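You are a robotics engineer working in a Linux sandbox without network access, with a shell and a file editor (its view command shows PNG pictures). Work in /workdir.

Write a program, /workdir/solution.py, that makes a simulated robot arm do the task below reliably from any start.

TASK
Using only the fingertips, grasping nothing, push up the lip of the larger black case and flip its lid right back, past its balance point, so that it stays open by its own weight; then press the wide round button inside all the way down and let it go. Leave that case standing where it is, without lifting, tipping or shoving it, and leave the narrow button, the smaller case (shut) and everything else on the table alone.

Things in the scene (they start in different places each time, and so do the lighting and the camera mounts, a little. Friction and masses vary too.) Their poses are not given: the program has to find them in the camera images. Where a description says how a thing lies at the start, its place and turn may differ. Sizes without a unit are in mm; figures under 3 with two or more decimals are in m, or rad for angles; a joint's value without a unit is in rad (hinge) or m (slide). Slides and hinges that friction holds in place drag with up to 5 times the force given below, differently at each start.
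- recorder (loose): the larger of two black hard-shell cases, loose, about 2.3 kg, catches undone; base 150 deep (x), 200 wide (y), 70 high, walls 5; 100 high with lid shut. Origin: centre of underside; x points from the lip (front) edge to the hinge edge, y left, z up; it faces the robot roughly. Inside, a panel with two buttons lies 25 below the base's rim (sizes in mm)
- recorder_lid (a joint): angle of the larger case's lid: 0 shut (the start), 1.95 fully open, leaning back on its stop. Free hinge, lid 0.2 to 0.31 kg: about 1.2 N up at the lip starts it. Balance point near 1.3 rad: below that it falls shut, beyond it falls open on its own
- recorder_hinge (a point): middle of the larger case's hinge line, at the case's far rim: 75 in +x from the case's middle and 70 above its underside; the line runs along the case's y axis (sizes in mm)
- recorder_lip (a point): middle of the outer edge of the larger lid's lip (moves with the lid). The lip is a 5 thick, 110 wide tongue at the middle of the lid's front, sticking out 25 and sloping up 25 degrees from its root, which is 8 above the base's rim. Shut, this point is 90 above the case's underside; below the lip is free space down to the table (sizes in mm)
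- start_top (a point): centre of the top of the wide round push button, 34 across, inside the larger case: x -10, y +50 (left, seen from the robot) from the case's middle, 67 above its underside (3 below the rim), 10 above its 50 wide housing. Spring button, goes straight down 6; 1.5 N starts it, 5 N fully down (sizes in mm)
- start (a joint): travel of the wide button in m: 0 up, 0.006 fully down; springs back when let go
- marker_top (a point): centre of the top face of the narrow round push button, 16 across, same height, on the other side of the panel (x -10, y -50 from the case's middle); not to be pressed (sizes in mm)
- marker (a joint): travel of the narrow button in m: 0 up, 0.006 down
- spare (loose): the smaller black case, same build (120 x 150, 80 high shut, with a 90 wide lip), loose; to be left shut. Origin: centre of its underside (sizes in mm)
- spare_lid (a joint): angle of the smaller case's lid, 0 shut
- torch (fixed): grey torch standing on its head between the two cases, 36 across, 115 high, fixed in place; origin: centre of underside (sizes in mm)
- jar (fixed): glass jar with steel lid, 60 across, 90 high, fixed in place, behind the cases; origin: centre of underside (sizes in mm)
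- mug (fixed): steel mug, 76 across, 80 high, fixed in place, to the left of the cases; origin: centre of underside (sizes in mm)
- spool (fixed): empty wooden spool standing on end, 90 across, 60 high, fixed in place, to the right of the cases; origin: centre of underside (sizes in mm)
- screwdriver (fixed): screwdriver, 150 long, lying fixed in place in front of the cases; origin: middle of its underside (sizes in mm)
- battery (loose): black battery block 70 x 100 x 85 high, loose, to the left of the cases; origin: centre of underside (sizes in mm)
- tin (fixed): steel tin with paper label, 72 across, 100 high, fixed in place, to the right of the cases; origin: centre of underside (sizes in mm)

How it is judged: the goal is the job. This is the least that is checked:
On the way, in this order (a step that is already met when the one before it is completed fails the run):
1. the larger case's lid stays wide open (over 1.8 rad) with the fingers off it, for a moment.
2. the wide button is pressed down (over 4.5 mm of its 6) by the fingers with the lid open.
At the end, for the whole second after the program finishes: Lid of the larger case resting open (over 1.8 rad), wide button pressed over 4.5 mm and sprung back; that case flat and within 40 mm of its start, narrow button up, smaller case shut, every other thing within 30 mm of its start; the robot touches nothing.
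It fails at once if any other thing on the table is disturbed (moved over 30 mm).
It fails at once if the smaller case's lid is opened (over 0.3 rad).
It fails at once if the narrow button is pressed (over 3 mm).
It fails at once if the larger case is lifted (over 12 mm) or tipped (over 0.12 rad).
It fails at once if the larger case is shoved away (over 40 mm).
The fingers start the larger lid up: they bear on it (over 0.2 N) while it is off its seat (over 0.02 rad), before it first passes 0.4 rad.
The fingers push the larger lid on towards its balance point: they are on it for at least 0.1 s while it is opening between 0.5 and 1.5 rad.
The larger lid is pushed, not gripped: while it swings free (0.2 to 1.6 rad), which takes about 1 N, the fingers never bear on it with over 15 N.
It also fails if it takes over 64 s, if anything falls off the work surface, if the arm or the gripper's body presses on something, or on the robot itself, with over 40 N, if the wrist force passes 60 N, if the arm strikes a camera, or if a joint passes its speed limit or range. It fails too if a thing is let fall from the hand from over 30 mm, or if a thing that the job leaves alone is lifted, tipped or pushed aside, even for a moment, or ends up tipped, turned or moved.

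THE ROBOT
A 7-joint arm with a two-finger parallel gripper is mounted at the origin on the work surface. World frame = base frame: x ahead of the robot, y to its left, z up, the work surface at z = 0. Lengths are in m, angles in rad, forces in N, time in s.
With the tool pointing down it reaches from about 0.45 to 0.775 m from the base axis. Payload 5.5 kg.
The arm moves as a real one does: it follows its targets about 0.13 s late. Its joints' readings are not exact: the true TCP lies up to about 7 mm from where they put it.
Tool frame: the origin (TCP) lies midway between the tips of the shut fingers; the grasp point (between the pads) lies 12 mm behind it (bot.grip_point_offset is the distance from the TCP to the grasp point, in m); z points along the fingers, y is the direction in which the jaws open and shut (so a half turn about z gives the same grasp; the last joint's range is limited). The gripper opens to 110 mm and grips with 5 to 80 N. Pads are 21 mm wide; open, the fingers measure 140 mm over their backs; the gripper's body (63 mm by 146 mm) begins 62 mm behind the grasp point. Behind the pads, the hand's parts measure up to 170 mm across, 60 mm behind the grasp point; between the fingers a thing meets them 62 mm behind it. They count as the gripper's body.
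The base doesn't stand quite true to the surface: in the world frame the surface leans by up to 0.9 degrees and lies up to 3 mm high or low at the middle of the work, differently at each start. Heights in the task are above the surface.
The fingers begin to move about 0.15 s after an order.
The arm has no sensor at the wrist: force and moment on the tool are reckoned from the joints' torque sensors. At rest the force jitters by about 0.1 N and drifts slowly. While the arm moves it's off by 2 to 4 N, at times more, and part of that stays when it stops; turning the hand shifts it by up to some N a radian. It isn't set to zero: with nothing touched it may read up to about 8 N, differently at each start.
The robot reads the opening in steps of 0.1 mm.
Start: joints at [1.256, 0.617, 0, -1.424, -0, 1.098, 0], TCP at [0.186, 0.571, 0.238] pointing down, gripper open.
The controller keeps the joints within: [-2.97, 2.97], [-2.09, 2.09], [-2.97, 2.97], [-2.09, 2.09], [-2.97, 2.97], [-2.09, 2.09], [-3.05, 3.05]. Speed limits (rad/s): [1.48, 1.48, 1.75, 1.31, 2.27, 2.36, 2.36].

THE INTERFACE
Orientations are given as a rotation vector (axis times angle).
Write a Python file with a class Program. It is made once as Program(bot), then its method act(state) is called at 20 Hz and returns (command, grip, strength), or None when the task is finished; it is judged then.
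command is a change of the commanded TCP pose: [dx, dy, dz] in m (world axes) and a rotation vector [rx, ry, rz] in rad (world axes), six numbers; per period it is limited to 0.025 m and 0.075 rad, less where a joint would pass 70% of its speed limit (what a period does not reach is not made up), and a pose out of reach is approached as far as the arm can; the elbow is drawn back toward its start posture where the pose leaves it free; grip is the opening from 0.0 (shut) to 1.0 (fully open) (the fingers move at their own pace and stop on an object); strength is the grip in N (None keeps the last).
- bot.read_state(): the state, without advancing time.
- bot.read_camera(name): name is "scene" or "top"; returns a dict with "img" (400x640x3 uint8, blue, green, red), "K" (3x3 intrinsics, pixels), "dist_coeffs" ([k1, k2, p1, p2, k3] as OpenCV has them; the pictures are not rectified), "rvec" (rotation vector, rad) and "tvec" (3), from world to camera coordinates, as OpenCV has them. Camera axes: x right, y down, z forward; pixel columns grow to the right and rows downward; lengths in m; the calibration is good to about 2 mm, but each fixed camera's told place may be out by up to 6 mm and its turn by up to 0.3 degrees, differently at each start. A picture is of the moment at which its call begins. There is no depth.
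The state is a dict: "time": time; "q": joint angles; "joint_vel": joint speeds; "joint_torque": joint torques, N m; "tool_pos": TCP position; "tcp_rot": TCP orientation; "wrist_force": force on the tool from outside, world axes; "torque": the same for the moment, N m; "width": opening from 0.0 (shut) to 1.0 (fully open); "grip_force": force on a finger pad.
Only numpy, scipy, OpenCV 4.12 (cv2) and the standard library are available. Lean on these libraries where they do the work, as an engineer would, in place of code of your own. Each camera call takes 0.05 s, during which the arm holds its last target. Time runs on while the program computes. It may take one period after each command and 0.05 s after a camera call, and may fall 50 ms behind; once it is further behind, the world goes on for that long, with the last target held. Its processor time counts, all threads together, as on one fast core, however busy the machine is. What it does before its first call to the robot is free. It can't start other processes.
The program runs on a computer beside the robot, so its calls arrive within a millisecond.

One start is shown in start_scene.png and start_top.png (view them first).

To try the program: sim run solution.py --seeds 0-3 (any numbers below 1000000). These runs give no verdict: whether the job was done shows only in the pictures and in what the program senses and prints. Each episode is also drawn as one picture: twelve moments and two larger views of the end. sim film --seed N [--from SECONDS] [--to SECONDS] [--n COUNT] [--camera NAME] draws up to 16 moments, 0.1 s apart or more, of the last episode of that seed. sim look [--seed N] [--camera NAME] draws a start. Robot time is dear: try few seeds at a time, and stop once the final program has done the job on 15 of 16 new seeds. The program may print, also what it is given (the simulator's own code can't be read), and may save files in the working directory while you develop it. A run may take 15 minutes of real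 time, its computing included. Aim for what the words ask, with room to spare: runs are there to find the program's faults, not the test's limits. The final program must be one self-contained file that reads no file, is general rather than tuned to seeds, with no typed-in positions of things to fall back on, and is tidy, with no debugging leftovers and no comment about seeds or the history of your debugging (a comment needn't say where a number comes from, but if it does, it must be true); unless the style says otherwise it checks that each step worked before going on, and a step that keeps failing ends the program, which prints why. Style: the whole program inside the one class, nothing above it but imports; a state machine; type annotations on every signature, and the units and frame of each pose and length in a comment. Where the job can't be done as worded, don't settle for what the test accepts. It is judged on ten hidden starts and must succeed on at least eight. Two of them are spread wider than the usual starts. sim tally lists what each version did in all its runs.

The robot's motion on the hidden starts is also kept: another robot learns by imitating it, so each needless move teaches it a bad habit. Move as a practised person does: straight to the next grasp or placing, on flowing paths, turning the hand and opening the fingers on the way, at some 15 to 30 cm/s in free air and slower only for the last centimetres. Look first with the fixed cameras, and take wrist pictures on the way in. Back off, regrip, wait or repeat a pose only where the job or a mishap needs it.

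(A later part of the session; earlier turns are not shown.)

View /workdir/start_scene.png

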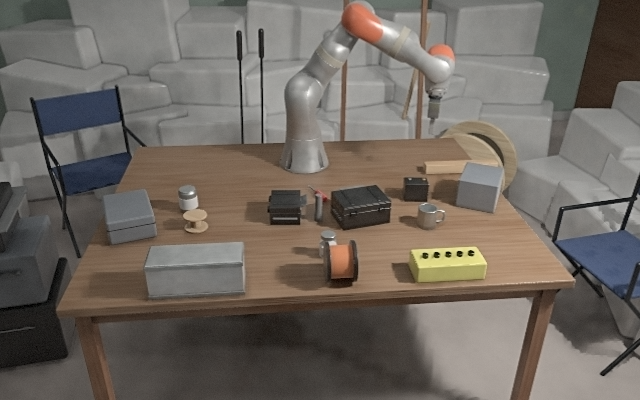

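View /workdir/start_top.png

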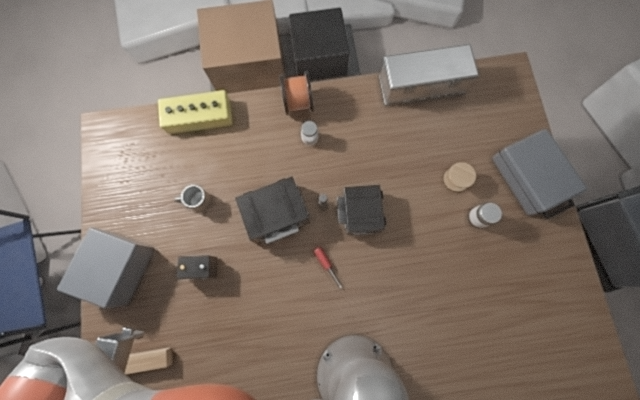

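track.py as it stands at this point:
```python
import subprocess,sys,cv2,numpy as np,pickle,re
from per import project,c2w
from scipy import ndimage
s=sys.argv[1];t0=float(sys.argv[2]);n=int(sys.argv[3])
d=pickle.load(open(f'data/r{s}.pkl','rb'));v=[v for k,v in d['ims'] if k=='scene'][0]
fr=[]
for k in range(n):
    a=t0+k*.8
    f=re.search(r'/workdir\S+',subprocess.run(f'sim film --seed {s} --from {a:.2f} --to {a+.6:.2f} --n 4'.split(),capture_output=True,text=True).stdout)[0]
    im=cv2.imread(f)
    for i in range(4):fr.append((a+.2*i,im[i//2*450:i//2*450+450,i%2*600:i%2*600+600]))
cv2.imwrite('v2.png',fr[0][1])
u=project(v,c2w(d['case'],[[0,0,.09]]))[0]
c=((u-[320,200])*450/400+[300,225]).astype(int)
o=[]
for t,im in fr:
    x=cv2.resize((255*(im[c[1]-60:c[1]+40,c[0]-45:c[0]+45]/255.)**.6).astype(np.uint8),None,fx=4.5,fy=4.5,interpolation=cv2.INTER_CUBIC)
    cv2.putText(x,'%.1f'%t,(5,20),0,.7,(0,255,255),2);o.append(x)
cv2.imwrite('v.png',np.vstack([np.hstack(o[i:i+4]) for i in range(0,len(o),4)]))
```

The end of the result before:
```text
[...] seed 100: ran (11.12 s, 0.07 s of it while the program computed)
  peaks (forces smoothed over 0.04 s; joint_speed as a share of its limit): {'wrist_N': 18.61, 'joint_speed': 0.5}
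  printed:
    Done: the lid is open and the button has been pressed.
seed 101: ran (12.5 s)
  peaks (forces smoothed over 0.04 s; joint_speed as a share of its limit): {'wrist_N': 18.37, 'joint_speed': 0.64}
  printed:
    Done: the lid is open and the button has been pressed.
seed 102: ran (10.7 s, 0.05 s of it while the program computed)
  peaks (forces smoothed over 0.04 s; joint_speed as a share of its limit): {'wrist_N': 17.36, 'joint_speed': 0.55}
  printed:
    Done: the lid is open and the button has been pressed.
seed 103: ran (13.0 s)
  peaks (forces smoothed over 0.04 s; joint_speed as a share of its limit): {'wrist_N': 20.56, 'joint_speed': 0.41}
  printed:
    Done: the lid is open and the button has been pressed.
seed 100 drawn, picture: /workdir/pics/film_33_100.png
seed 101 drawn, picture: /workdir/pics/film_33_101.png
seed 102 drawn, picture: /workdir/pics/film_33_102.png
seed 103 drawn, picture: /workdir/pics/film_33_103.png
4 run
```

```bash
cd /workdir; cat > ver.py <<'E'
import subprocess,sys,cv2,numpy as np,re
rows=[]
for s in sys.argv[1:]:
    r=[]
    for cam,sl in(('scene',np.s_[150:300,150:470]),('top',np.s_[90:340,100:540])):
        im=cv2.imread(re.search(r'/workdir\S+',subprocess.run(f'sim film --seed {s} --from 0 --n 2 --camera {cam}'.split(),capture_output=True,text=True).stdout)[0])
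        a,b=im[:450,:600][sl],im[:450,600:][sl]
        G=lambda x:(255*(cv2.cvtColor(x,cv2.COLOR_BGR2GRAY)/255.)**.6).astype(np.uint8)
        ov=np.dstack([G(b),G(b),G(a)])
        for x in(((255*(b/255.)**.7).astype(np.uint8),ov) if cam=='scene' else(ov,)): r.append(cv2.resize(x,(int(x.shape[1]*340/x.shape[0]),340),interpolation=cv2.INTER_CUBIC))
    x=np.hstack(r);cv2.putText(x,s,(5,25),0,.9,(0,255,255),2);rows.append(x)
cv2.imwrite('v.png',np.vstack(rows))
E
python3 ver.py 100 101 102 103
```

View /workdir/v.png

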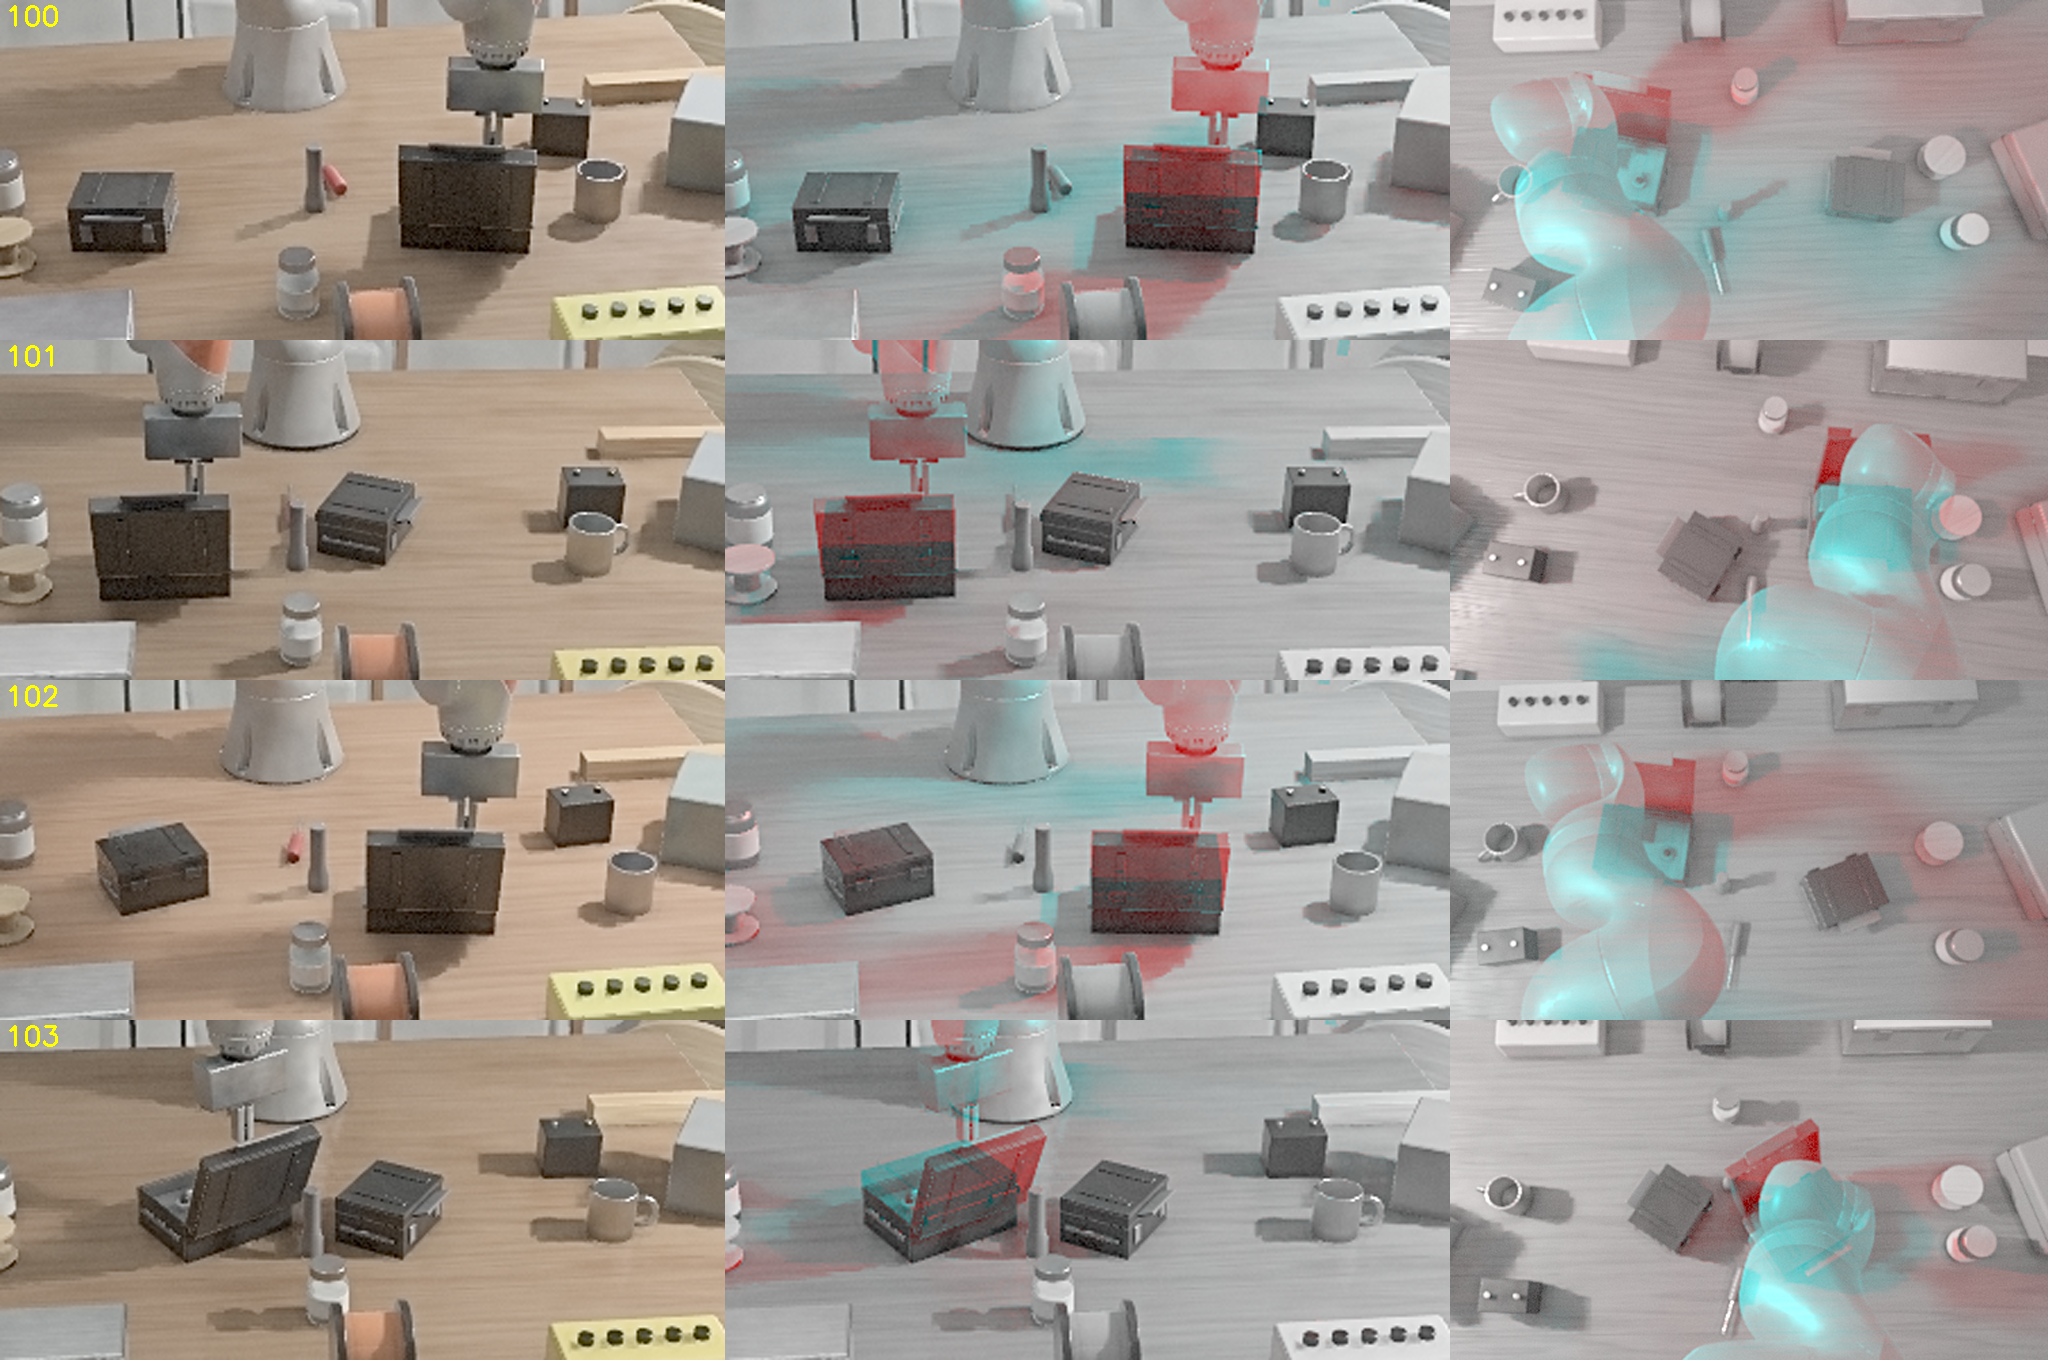

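```bash
cd /workdir; cat > seq.py <<'E'
import subprocess,sys,cv2,numpy as np,re
s=sys.argv[1];t0=float(sys.argv[2]);x,y=int(sys.argv[3]),int(sys.argv[4]);o=[]
for k in range(3):
    a=t0+k*.6
    im=cv2.imread(re.search(r'/workdir\S+',subprocess.run(f'sim film --seed {s} --from {a:.2f} --to {a+.45:.2f} --n 4'.split(),capture_output=True,text=True).stdout)[0])
    for i in range(4):
        f=im[i//2*450:i//2*450+450,i%2*600:i%2*600+600][y-50:y+40,x-45:x+45]
        f=cv2.resize((255*(f/255.)**.6).astype(np.uint8),None,fx=5,fy=5,interpolation=cv2.INTER_CUBIC);cv2.putText(f,'%.2f'%(a+.15*i),(5,20),0,.7,(0,255,255),2);o.append(f)
cv2.imwrite('v.png',np.vstack([np.hstack(o[i:i+4]) for i in range(0,12,4)]))
E
mv seq.py frames.py; python3 frames.py 102 5.0 342 232
```

View /workdir/v.png

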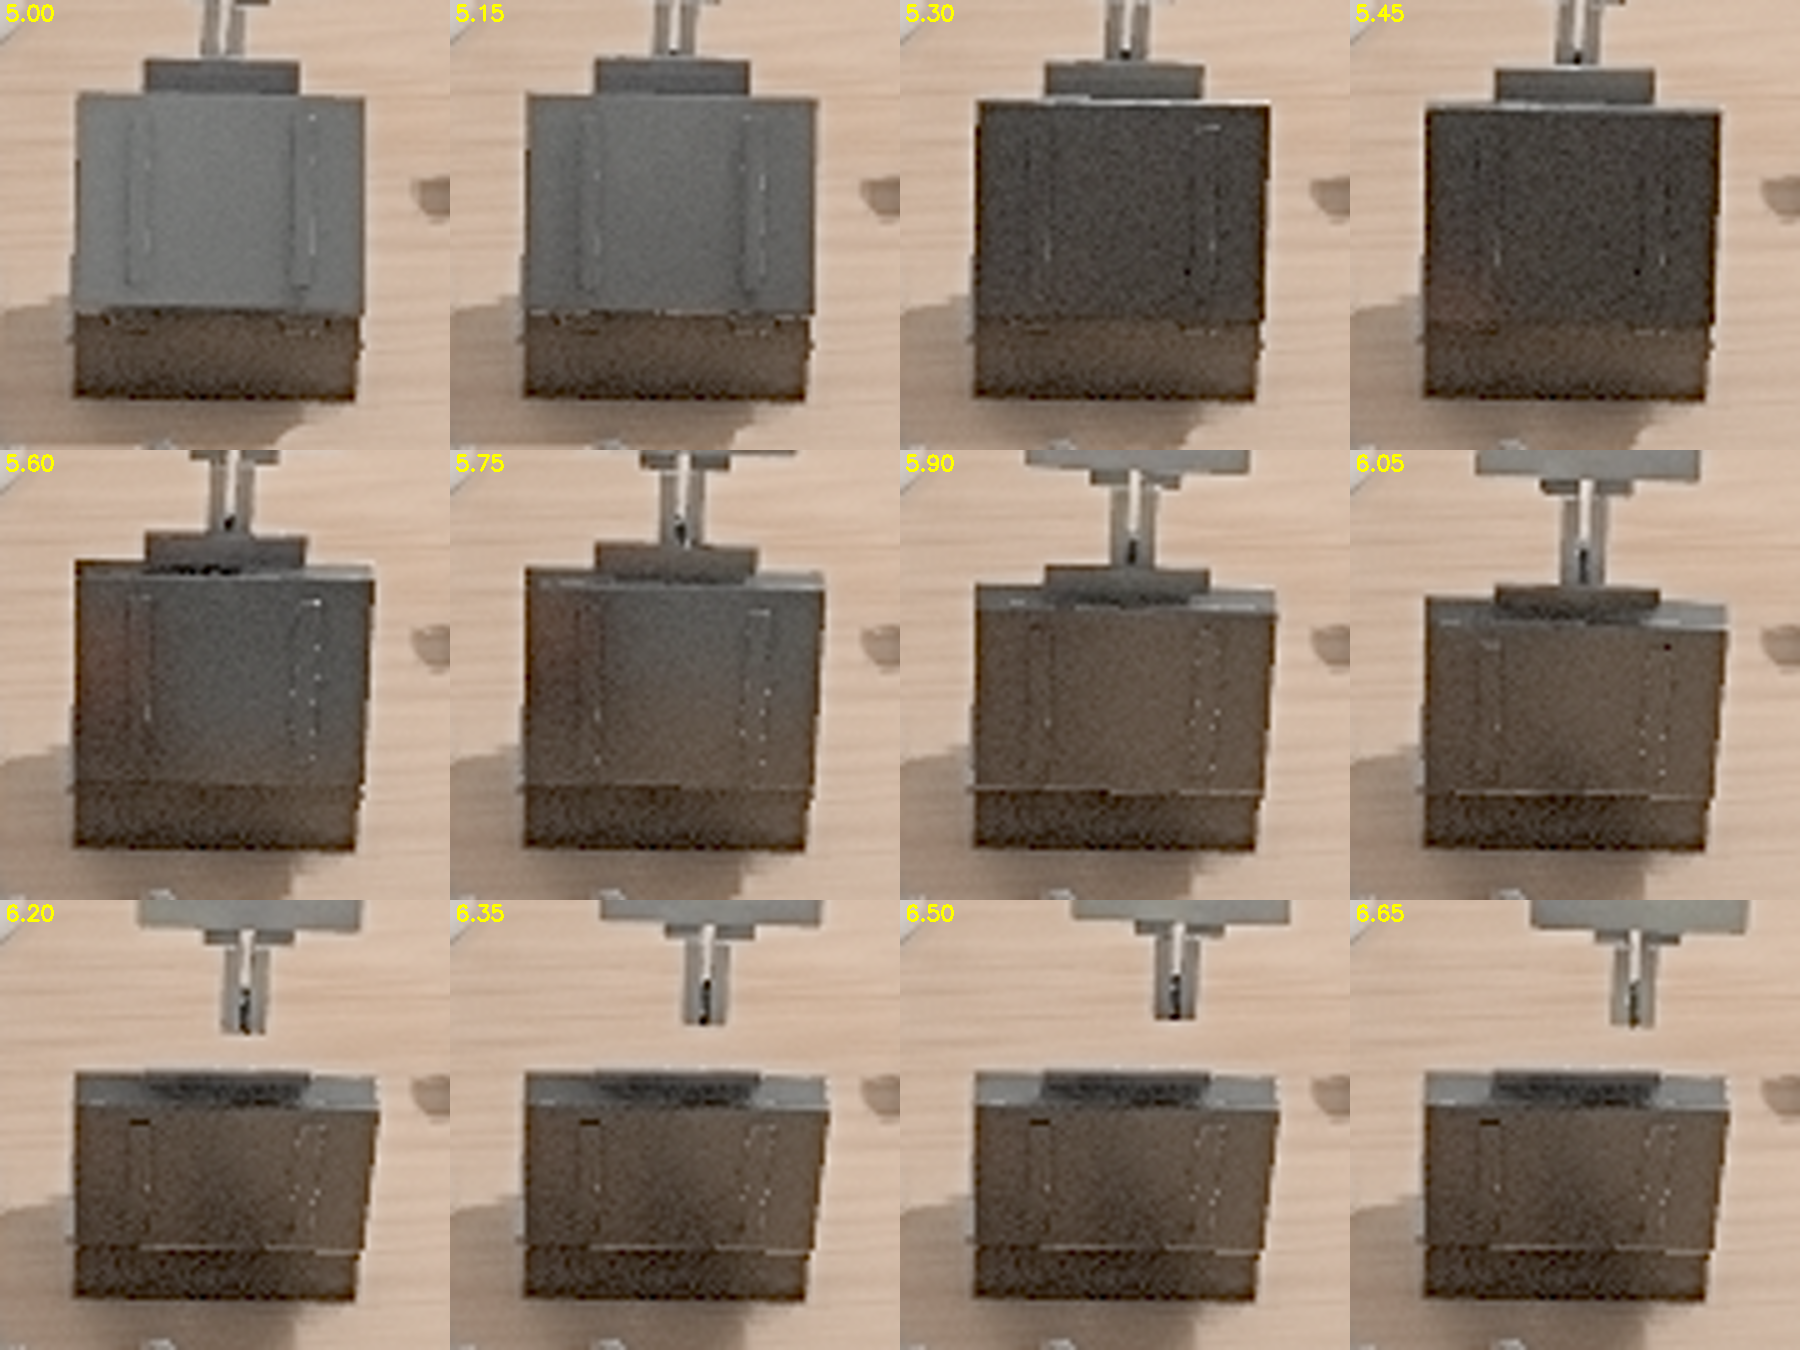

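```bash
cd /workdir; sim run solution.py --seeds 104-109 | grep -v drawn; python3 ver.py 104 105 106 107 108 109
```

View /workdir/v.png

```text
seed 104: ran (11.57 s, 0.07 s of it while the program computed)
  peaks (forces smoothed over 0.04 s; joint_speed as a share of its limit): {'wrist_N': 16.73, 'joint_speed': 0.43}
  printed:
    Done: the lid is open and the button has been pressed.
seed 105: ran (10.7 s)
  peaks (forces smoothed over 0.04 s; joint_speed as a share of its limit): {'wrist_N': 17.55, 'joint_speed': 0.45}
  printed:
    Done: the lid is open and the button has been pressed.
seed 106: ran (12.9 s, 0.05 s of it while the program computed)
  peaks (forces smoothed over 0.04 s; joint_speed as a share of its limit): {'wrist_N': 19.23, 'joint_speed': 0.6}
  printed:
    Done: the lid is open and the button has been pressed.
seed 107: ran (11.05 s)
  peaks (forces smoothed over 0.04 s; joint_speed as a share of its limit): {'wrist_N': 18.76, 'joint_speed': 0.53}
  printed:
    Done: the lid is open and the button has been pressed.
seed 108: ran (10.85 s)
  peaks (forces smoothed over 0.04 s; joint_speed as a share of its limit): {'wrist_N': 16.54, 'joint_speed': 0.45}
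  printed:
    Done: the lid is open and the button has been pressed.
seed 109: ran (12.3 s, 0.05 s of it while the program computed)
  peaks (forces smoothed over 0.04 s; joint_speed as a share of its limit): {'wrist_N': 14.03, 'joint_speed': 0.54}
  printed:
    Done: the lid is open and the button has been pressed.
6 run
```

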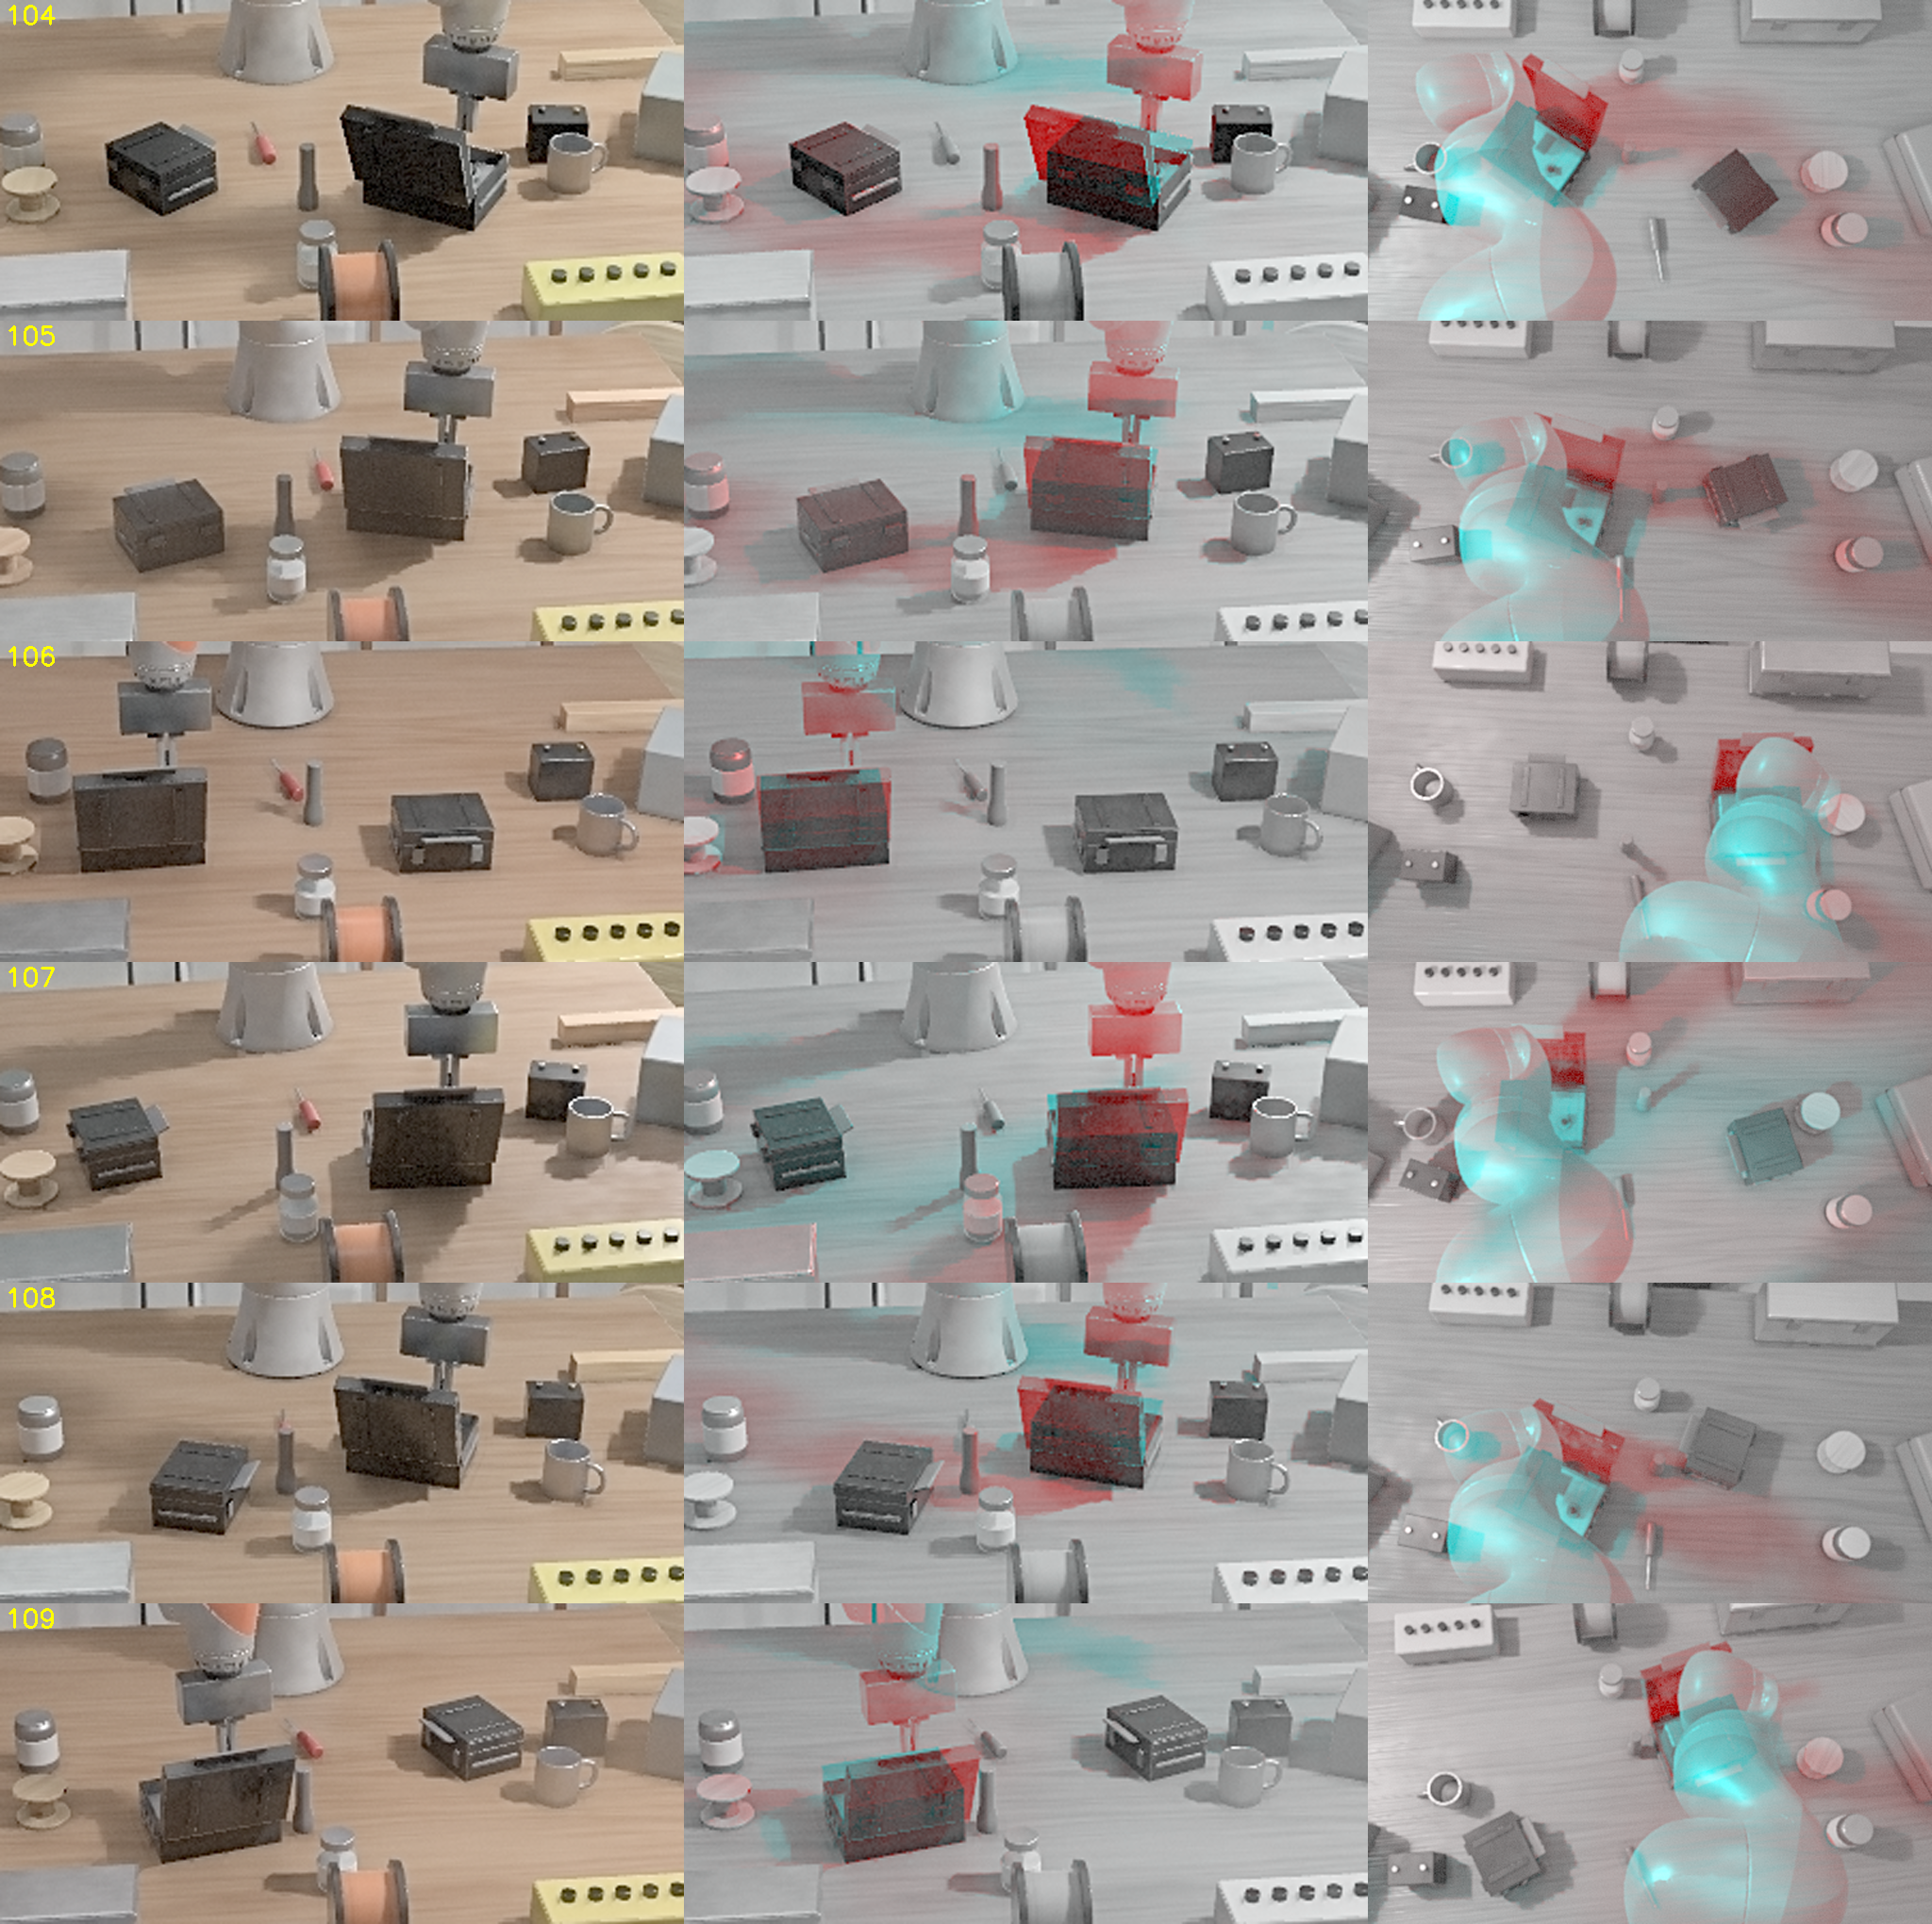

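```bash
cd /workdir; sim run solution.py --seeds 110-115 | grep -v drawn; python3 ver.py 110 111 112 113 114 115; sim tally
```

View /workdir/v.png

```text
seed 110: ran (12.55 s)
  peaks (forces smoothed over 0.04 s; joint_speed as a share of its limit): {'wrist_N': 19.47, 'joint_speed': 0.44}
  printed:
    Done: the lid is open and the button has been pressed.
seed 111: ran (10.45 s, 0.05 s of it while the program computed)
  peaks (forces smoothed over 0.04 s; joint_speed as a share of its limit): {'wrist_N': 16.25, 'joint_speed': 0.53}
  printed:
    Done: the lid is open and the button has been pressed.
seed 112: ran (11.35 s, 0.05 s of it while the program computed)
  peaks (forces smoothed over 0.04 s; joint_speed as a share of its limit): {'wrist_N': 16.29, 'joint_speed': 0.43}
  printed:
    Done: the lid is open and the button has been pressed.
seed 113: ran (10.06 s, 0.06 s of it while the program computed)
  peaks (forces smoothed over 0.04 s; joint_speed as a share of its limit): {'wrist_N': 20.63, 'joint_speed': 0.47}
  printed:
    Done: the lid is open and the button has been pressed.
seed 114: ran (12.75 s)
  peaks (forces smoothed over 0.04 s; joint_speed as a share of its limit): {'wrist_N': 20.08, 'joint_speed': 0.47}
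  printed:
    Done: the lid is open and the button has been pressed.
seed 115: ran (12.35 s)
  peaks (forces smoothed over 0.04 s; joint_speed as a share of its limit): {'wrist_N': 19.12, 'joint_speed': 0.47}
  printed:
    Done: the lid is open and the button has been pressed.
6 run
version 1, cap.py: 16 runs, on seeds 0-15; peak wrist force 0 N, highest fall 0 mm, largest shift of a thing to be left alone 0 mm
version 2, probe.py: 1 runs, on seeds 3; peak wrist force 1 N, highest fall 0 mm, largest shift of a thing to be left alone 0 mm
version 3, dev.py: 3 runs, on seeds 2-3,14; peak wrist force 63 N, highest fall 0 mm, largest shift of a thing to be left alone 6 mm
version 4, dev.py: 3 runs, on seeds 4,7,14; peak wrist force 19 N, highest fall 0 mm, largest shift of a thing to be left alone 14 mm
version 5, dev.py: 3 runs, on seeds 7-8,14; peak wrist force 11 N, highest fall 0 mm, largest shift of a thing to be left alone 5 mm
version 6, dev.py: 1 runs, on seeds 5; peak wrist force 14 N, highest fall 0 mm, largest shift of a thing to be left alone 0 mm
version 7, dev.py: 1 runs, on seeds 13; peak wrist force 17 N, highest fall 0 mm, largest shift of a thing to be left alone 2 mm
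version 8, dev.py: 1 runs, on seeds 10; peak wrist force 16 N, highest fall 0 mm, largest shift of a thing to be left alone 3 mm
version 9, solution.py as it stands: 16 runs, on seeds 100-115; peak wrist force 21 N, highest fall 0 mm, largest shift of a thing to be left alone 2 mm
```

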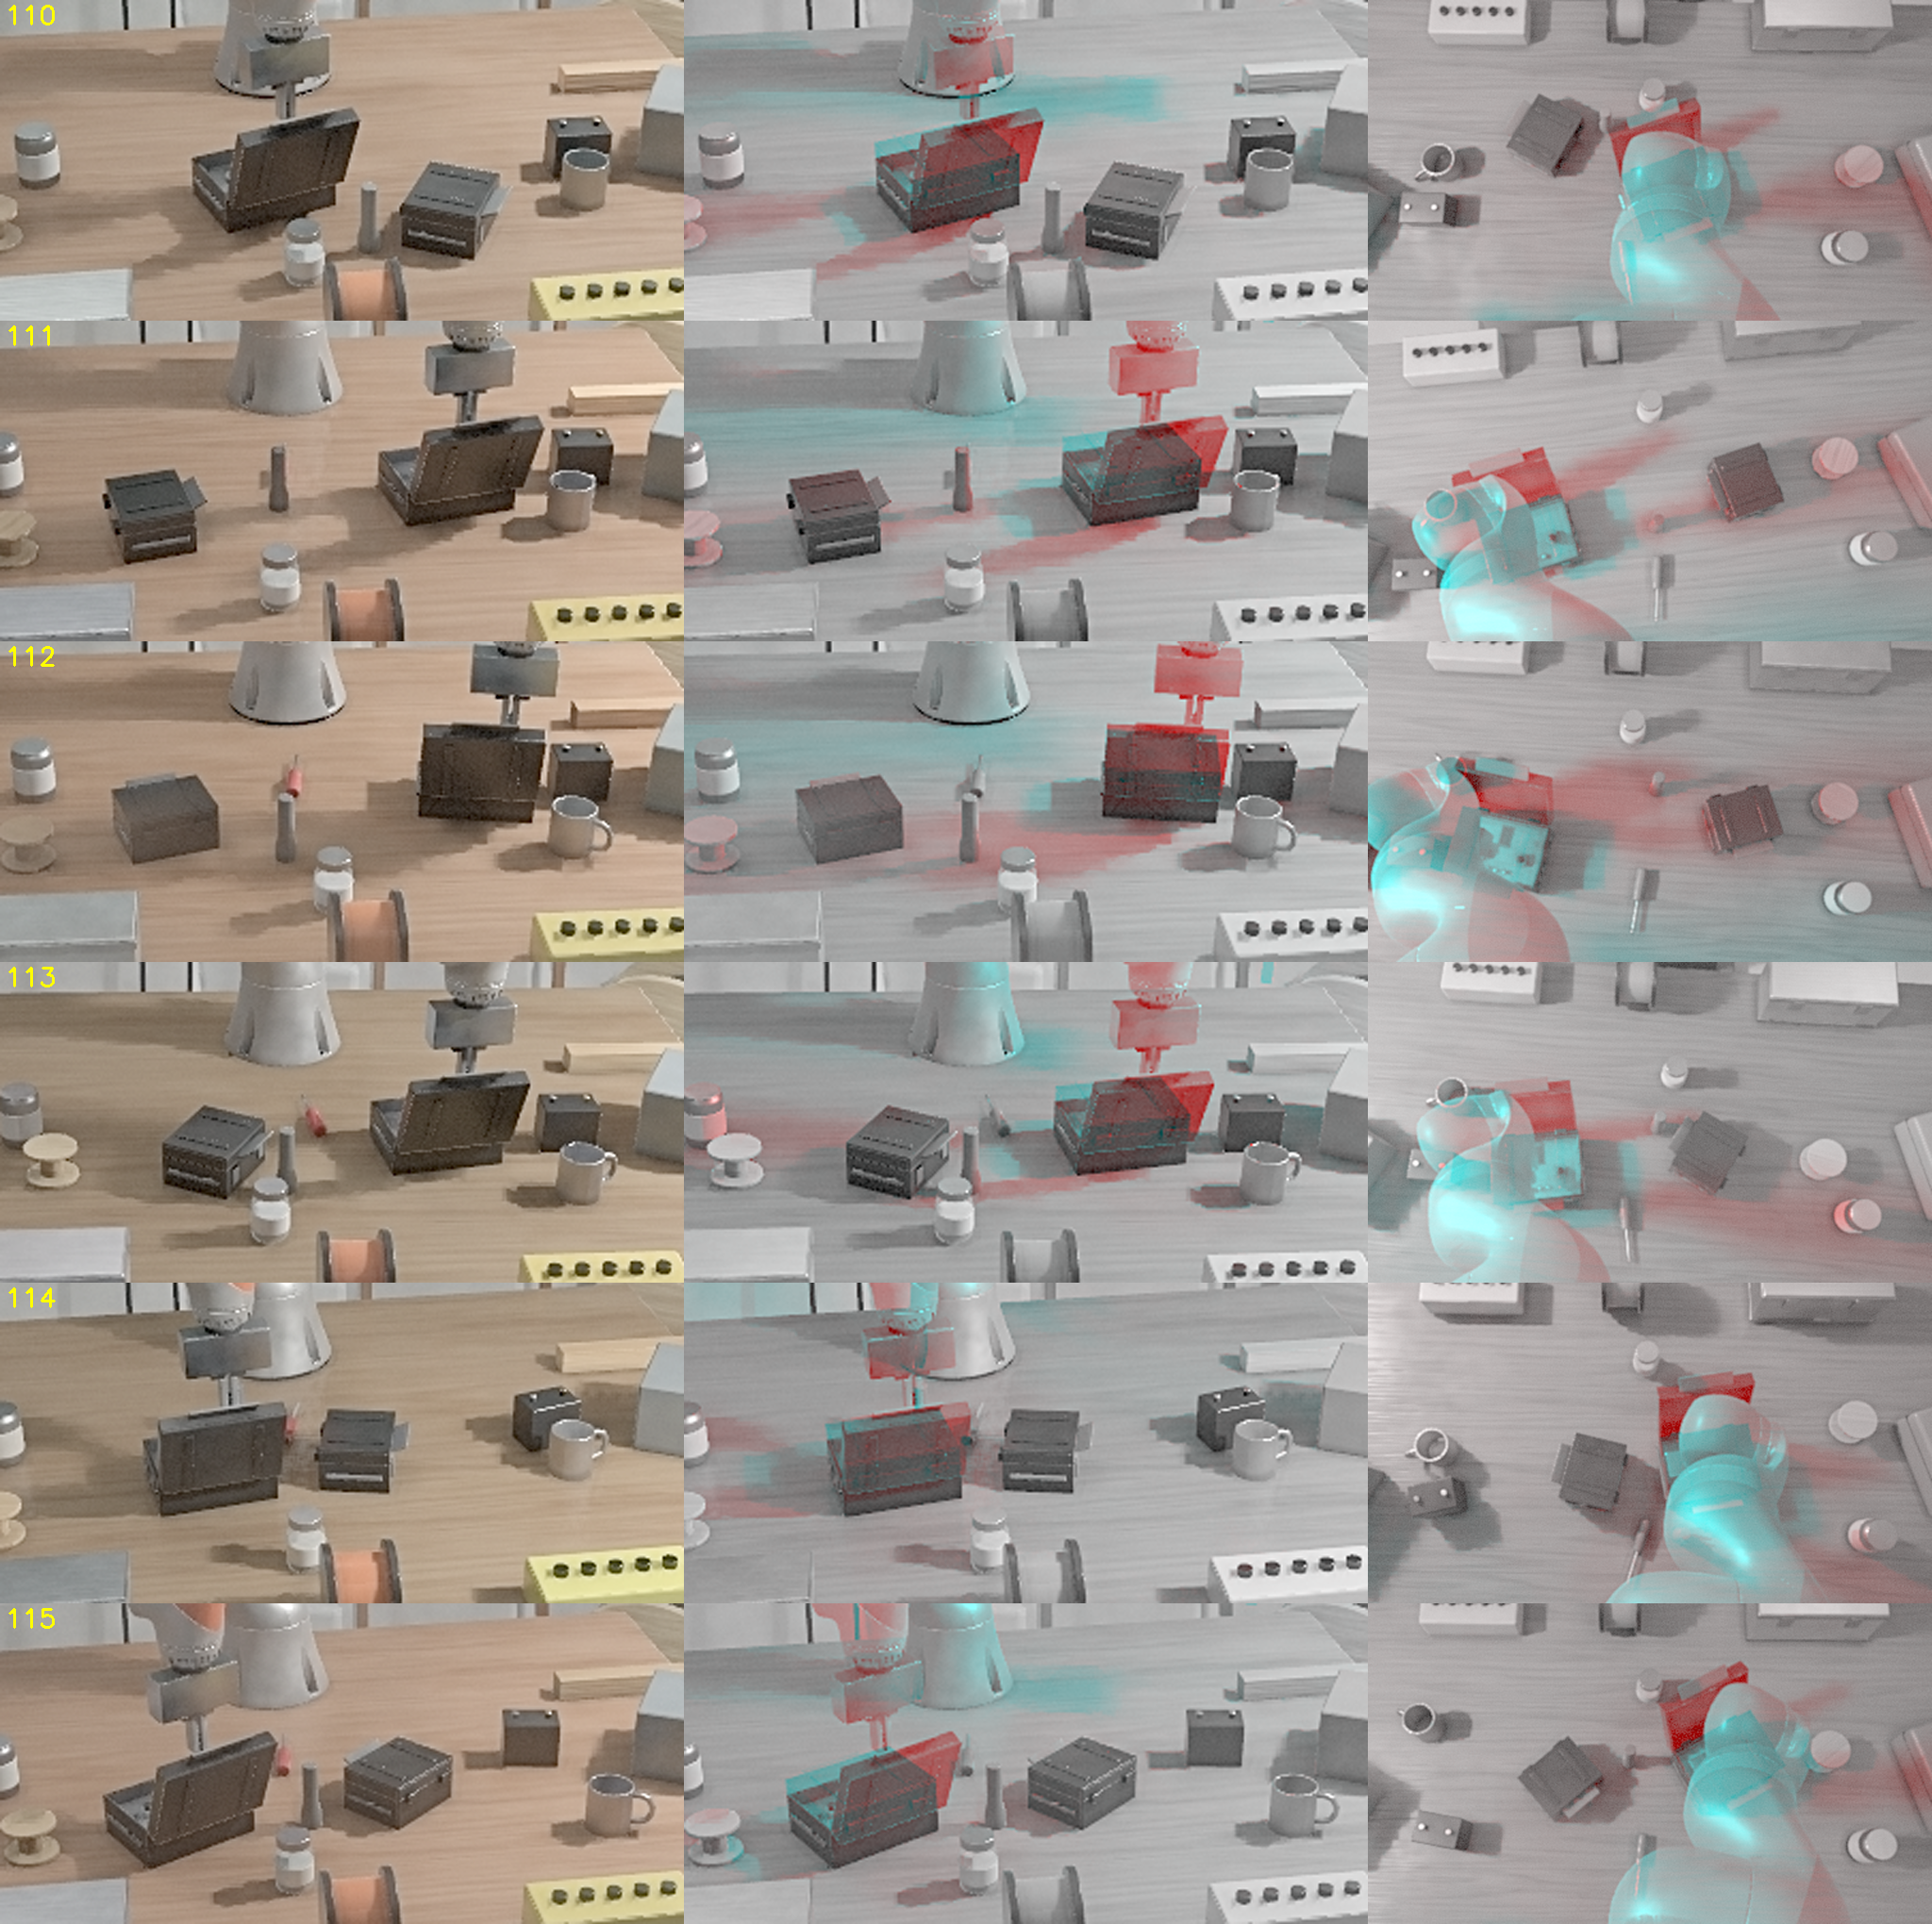

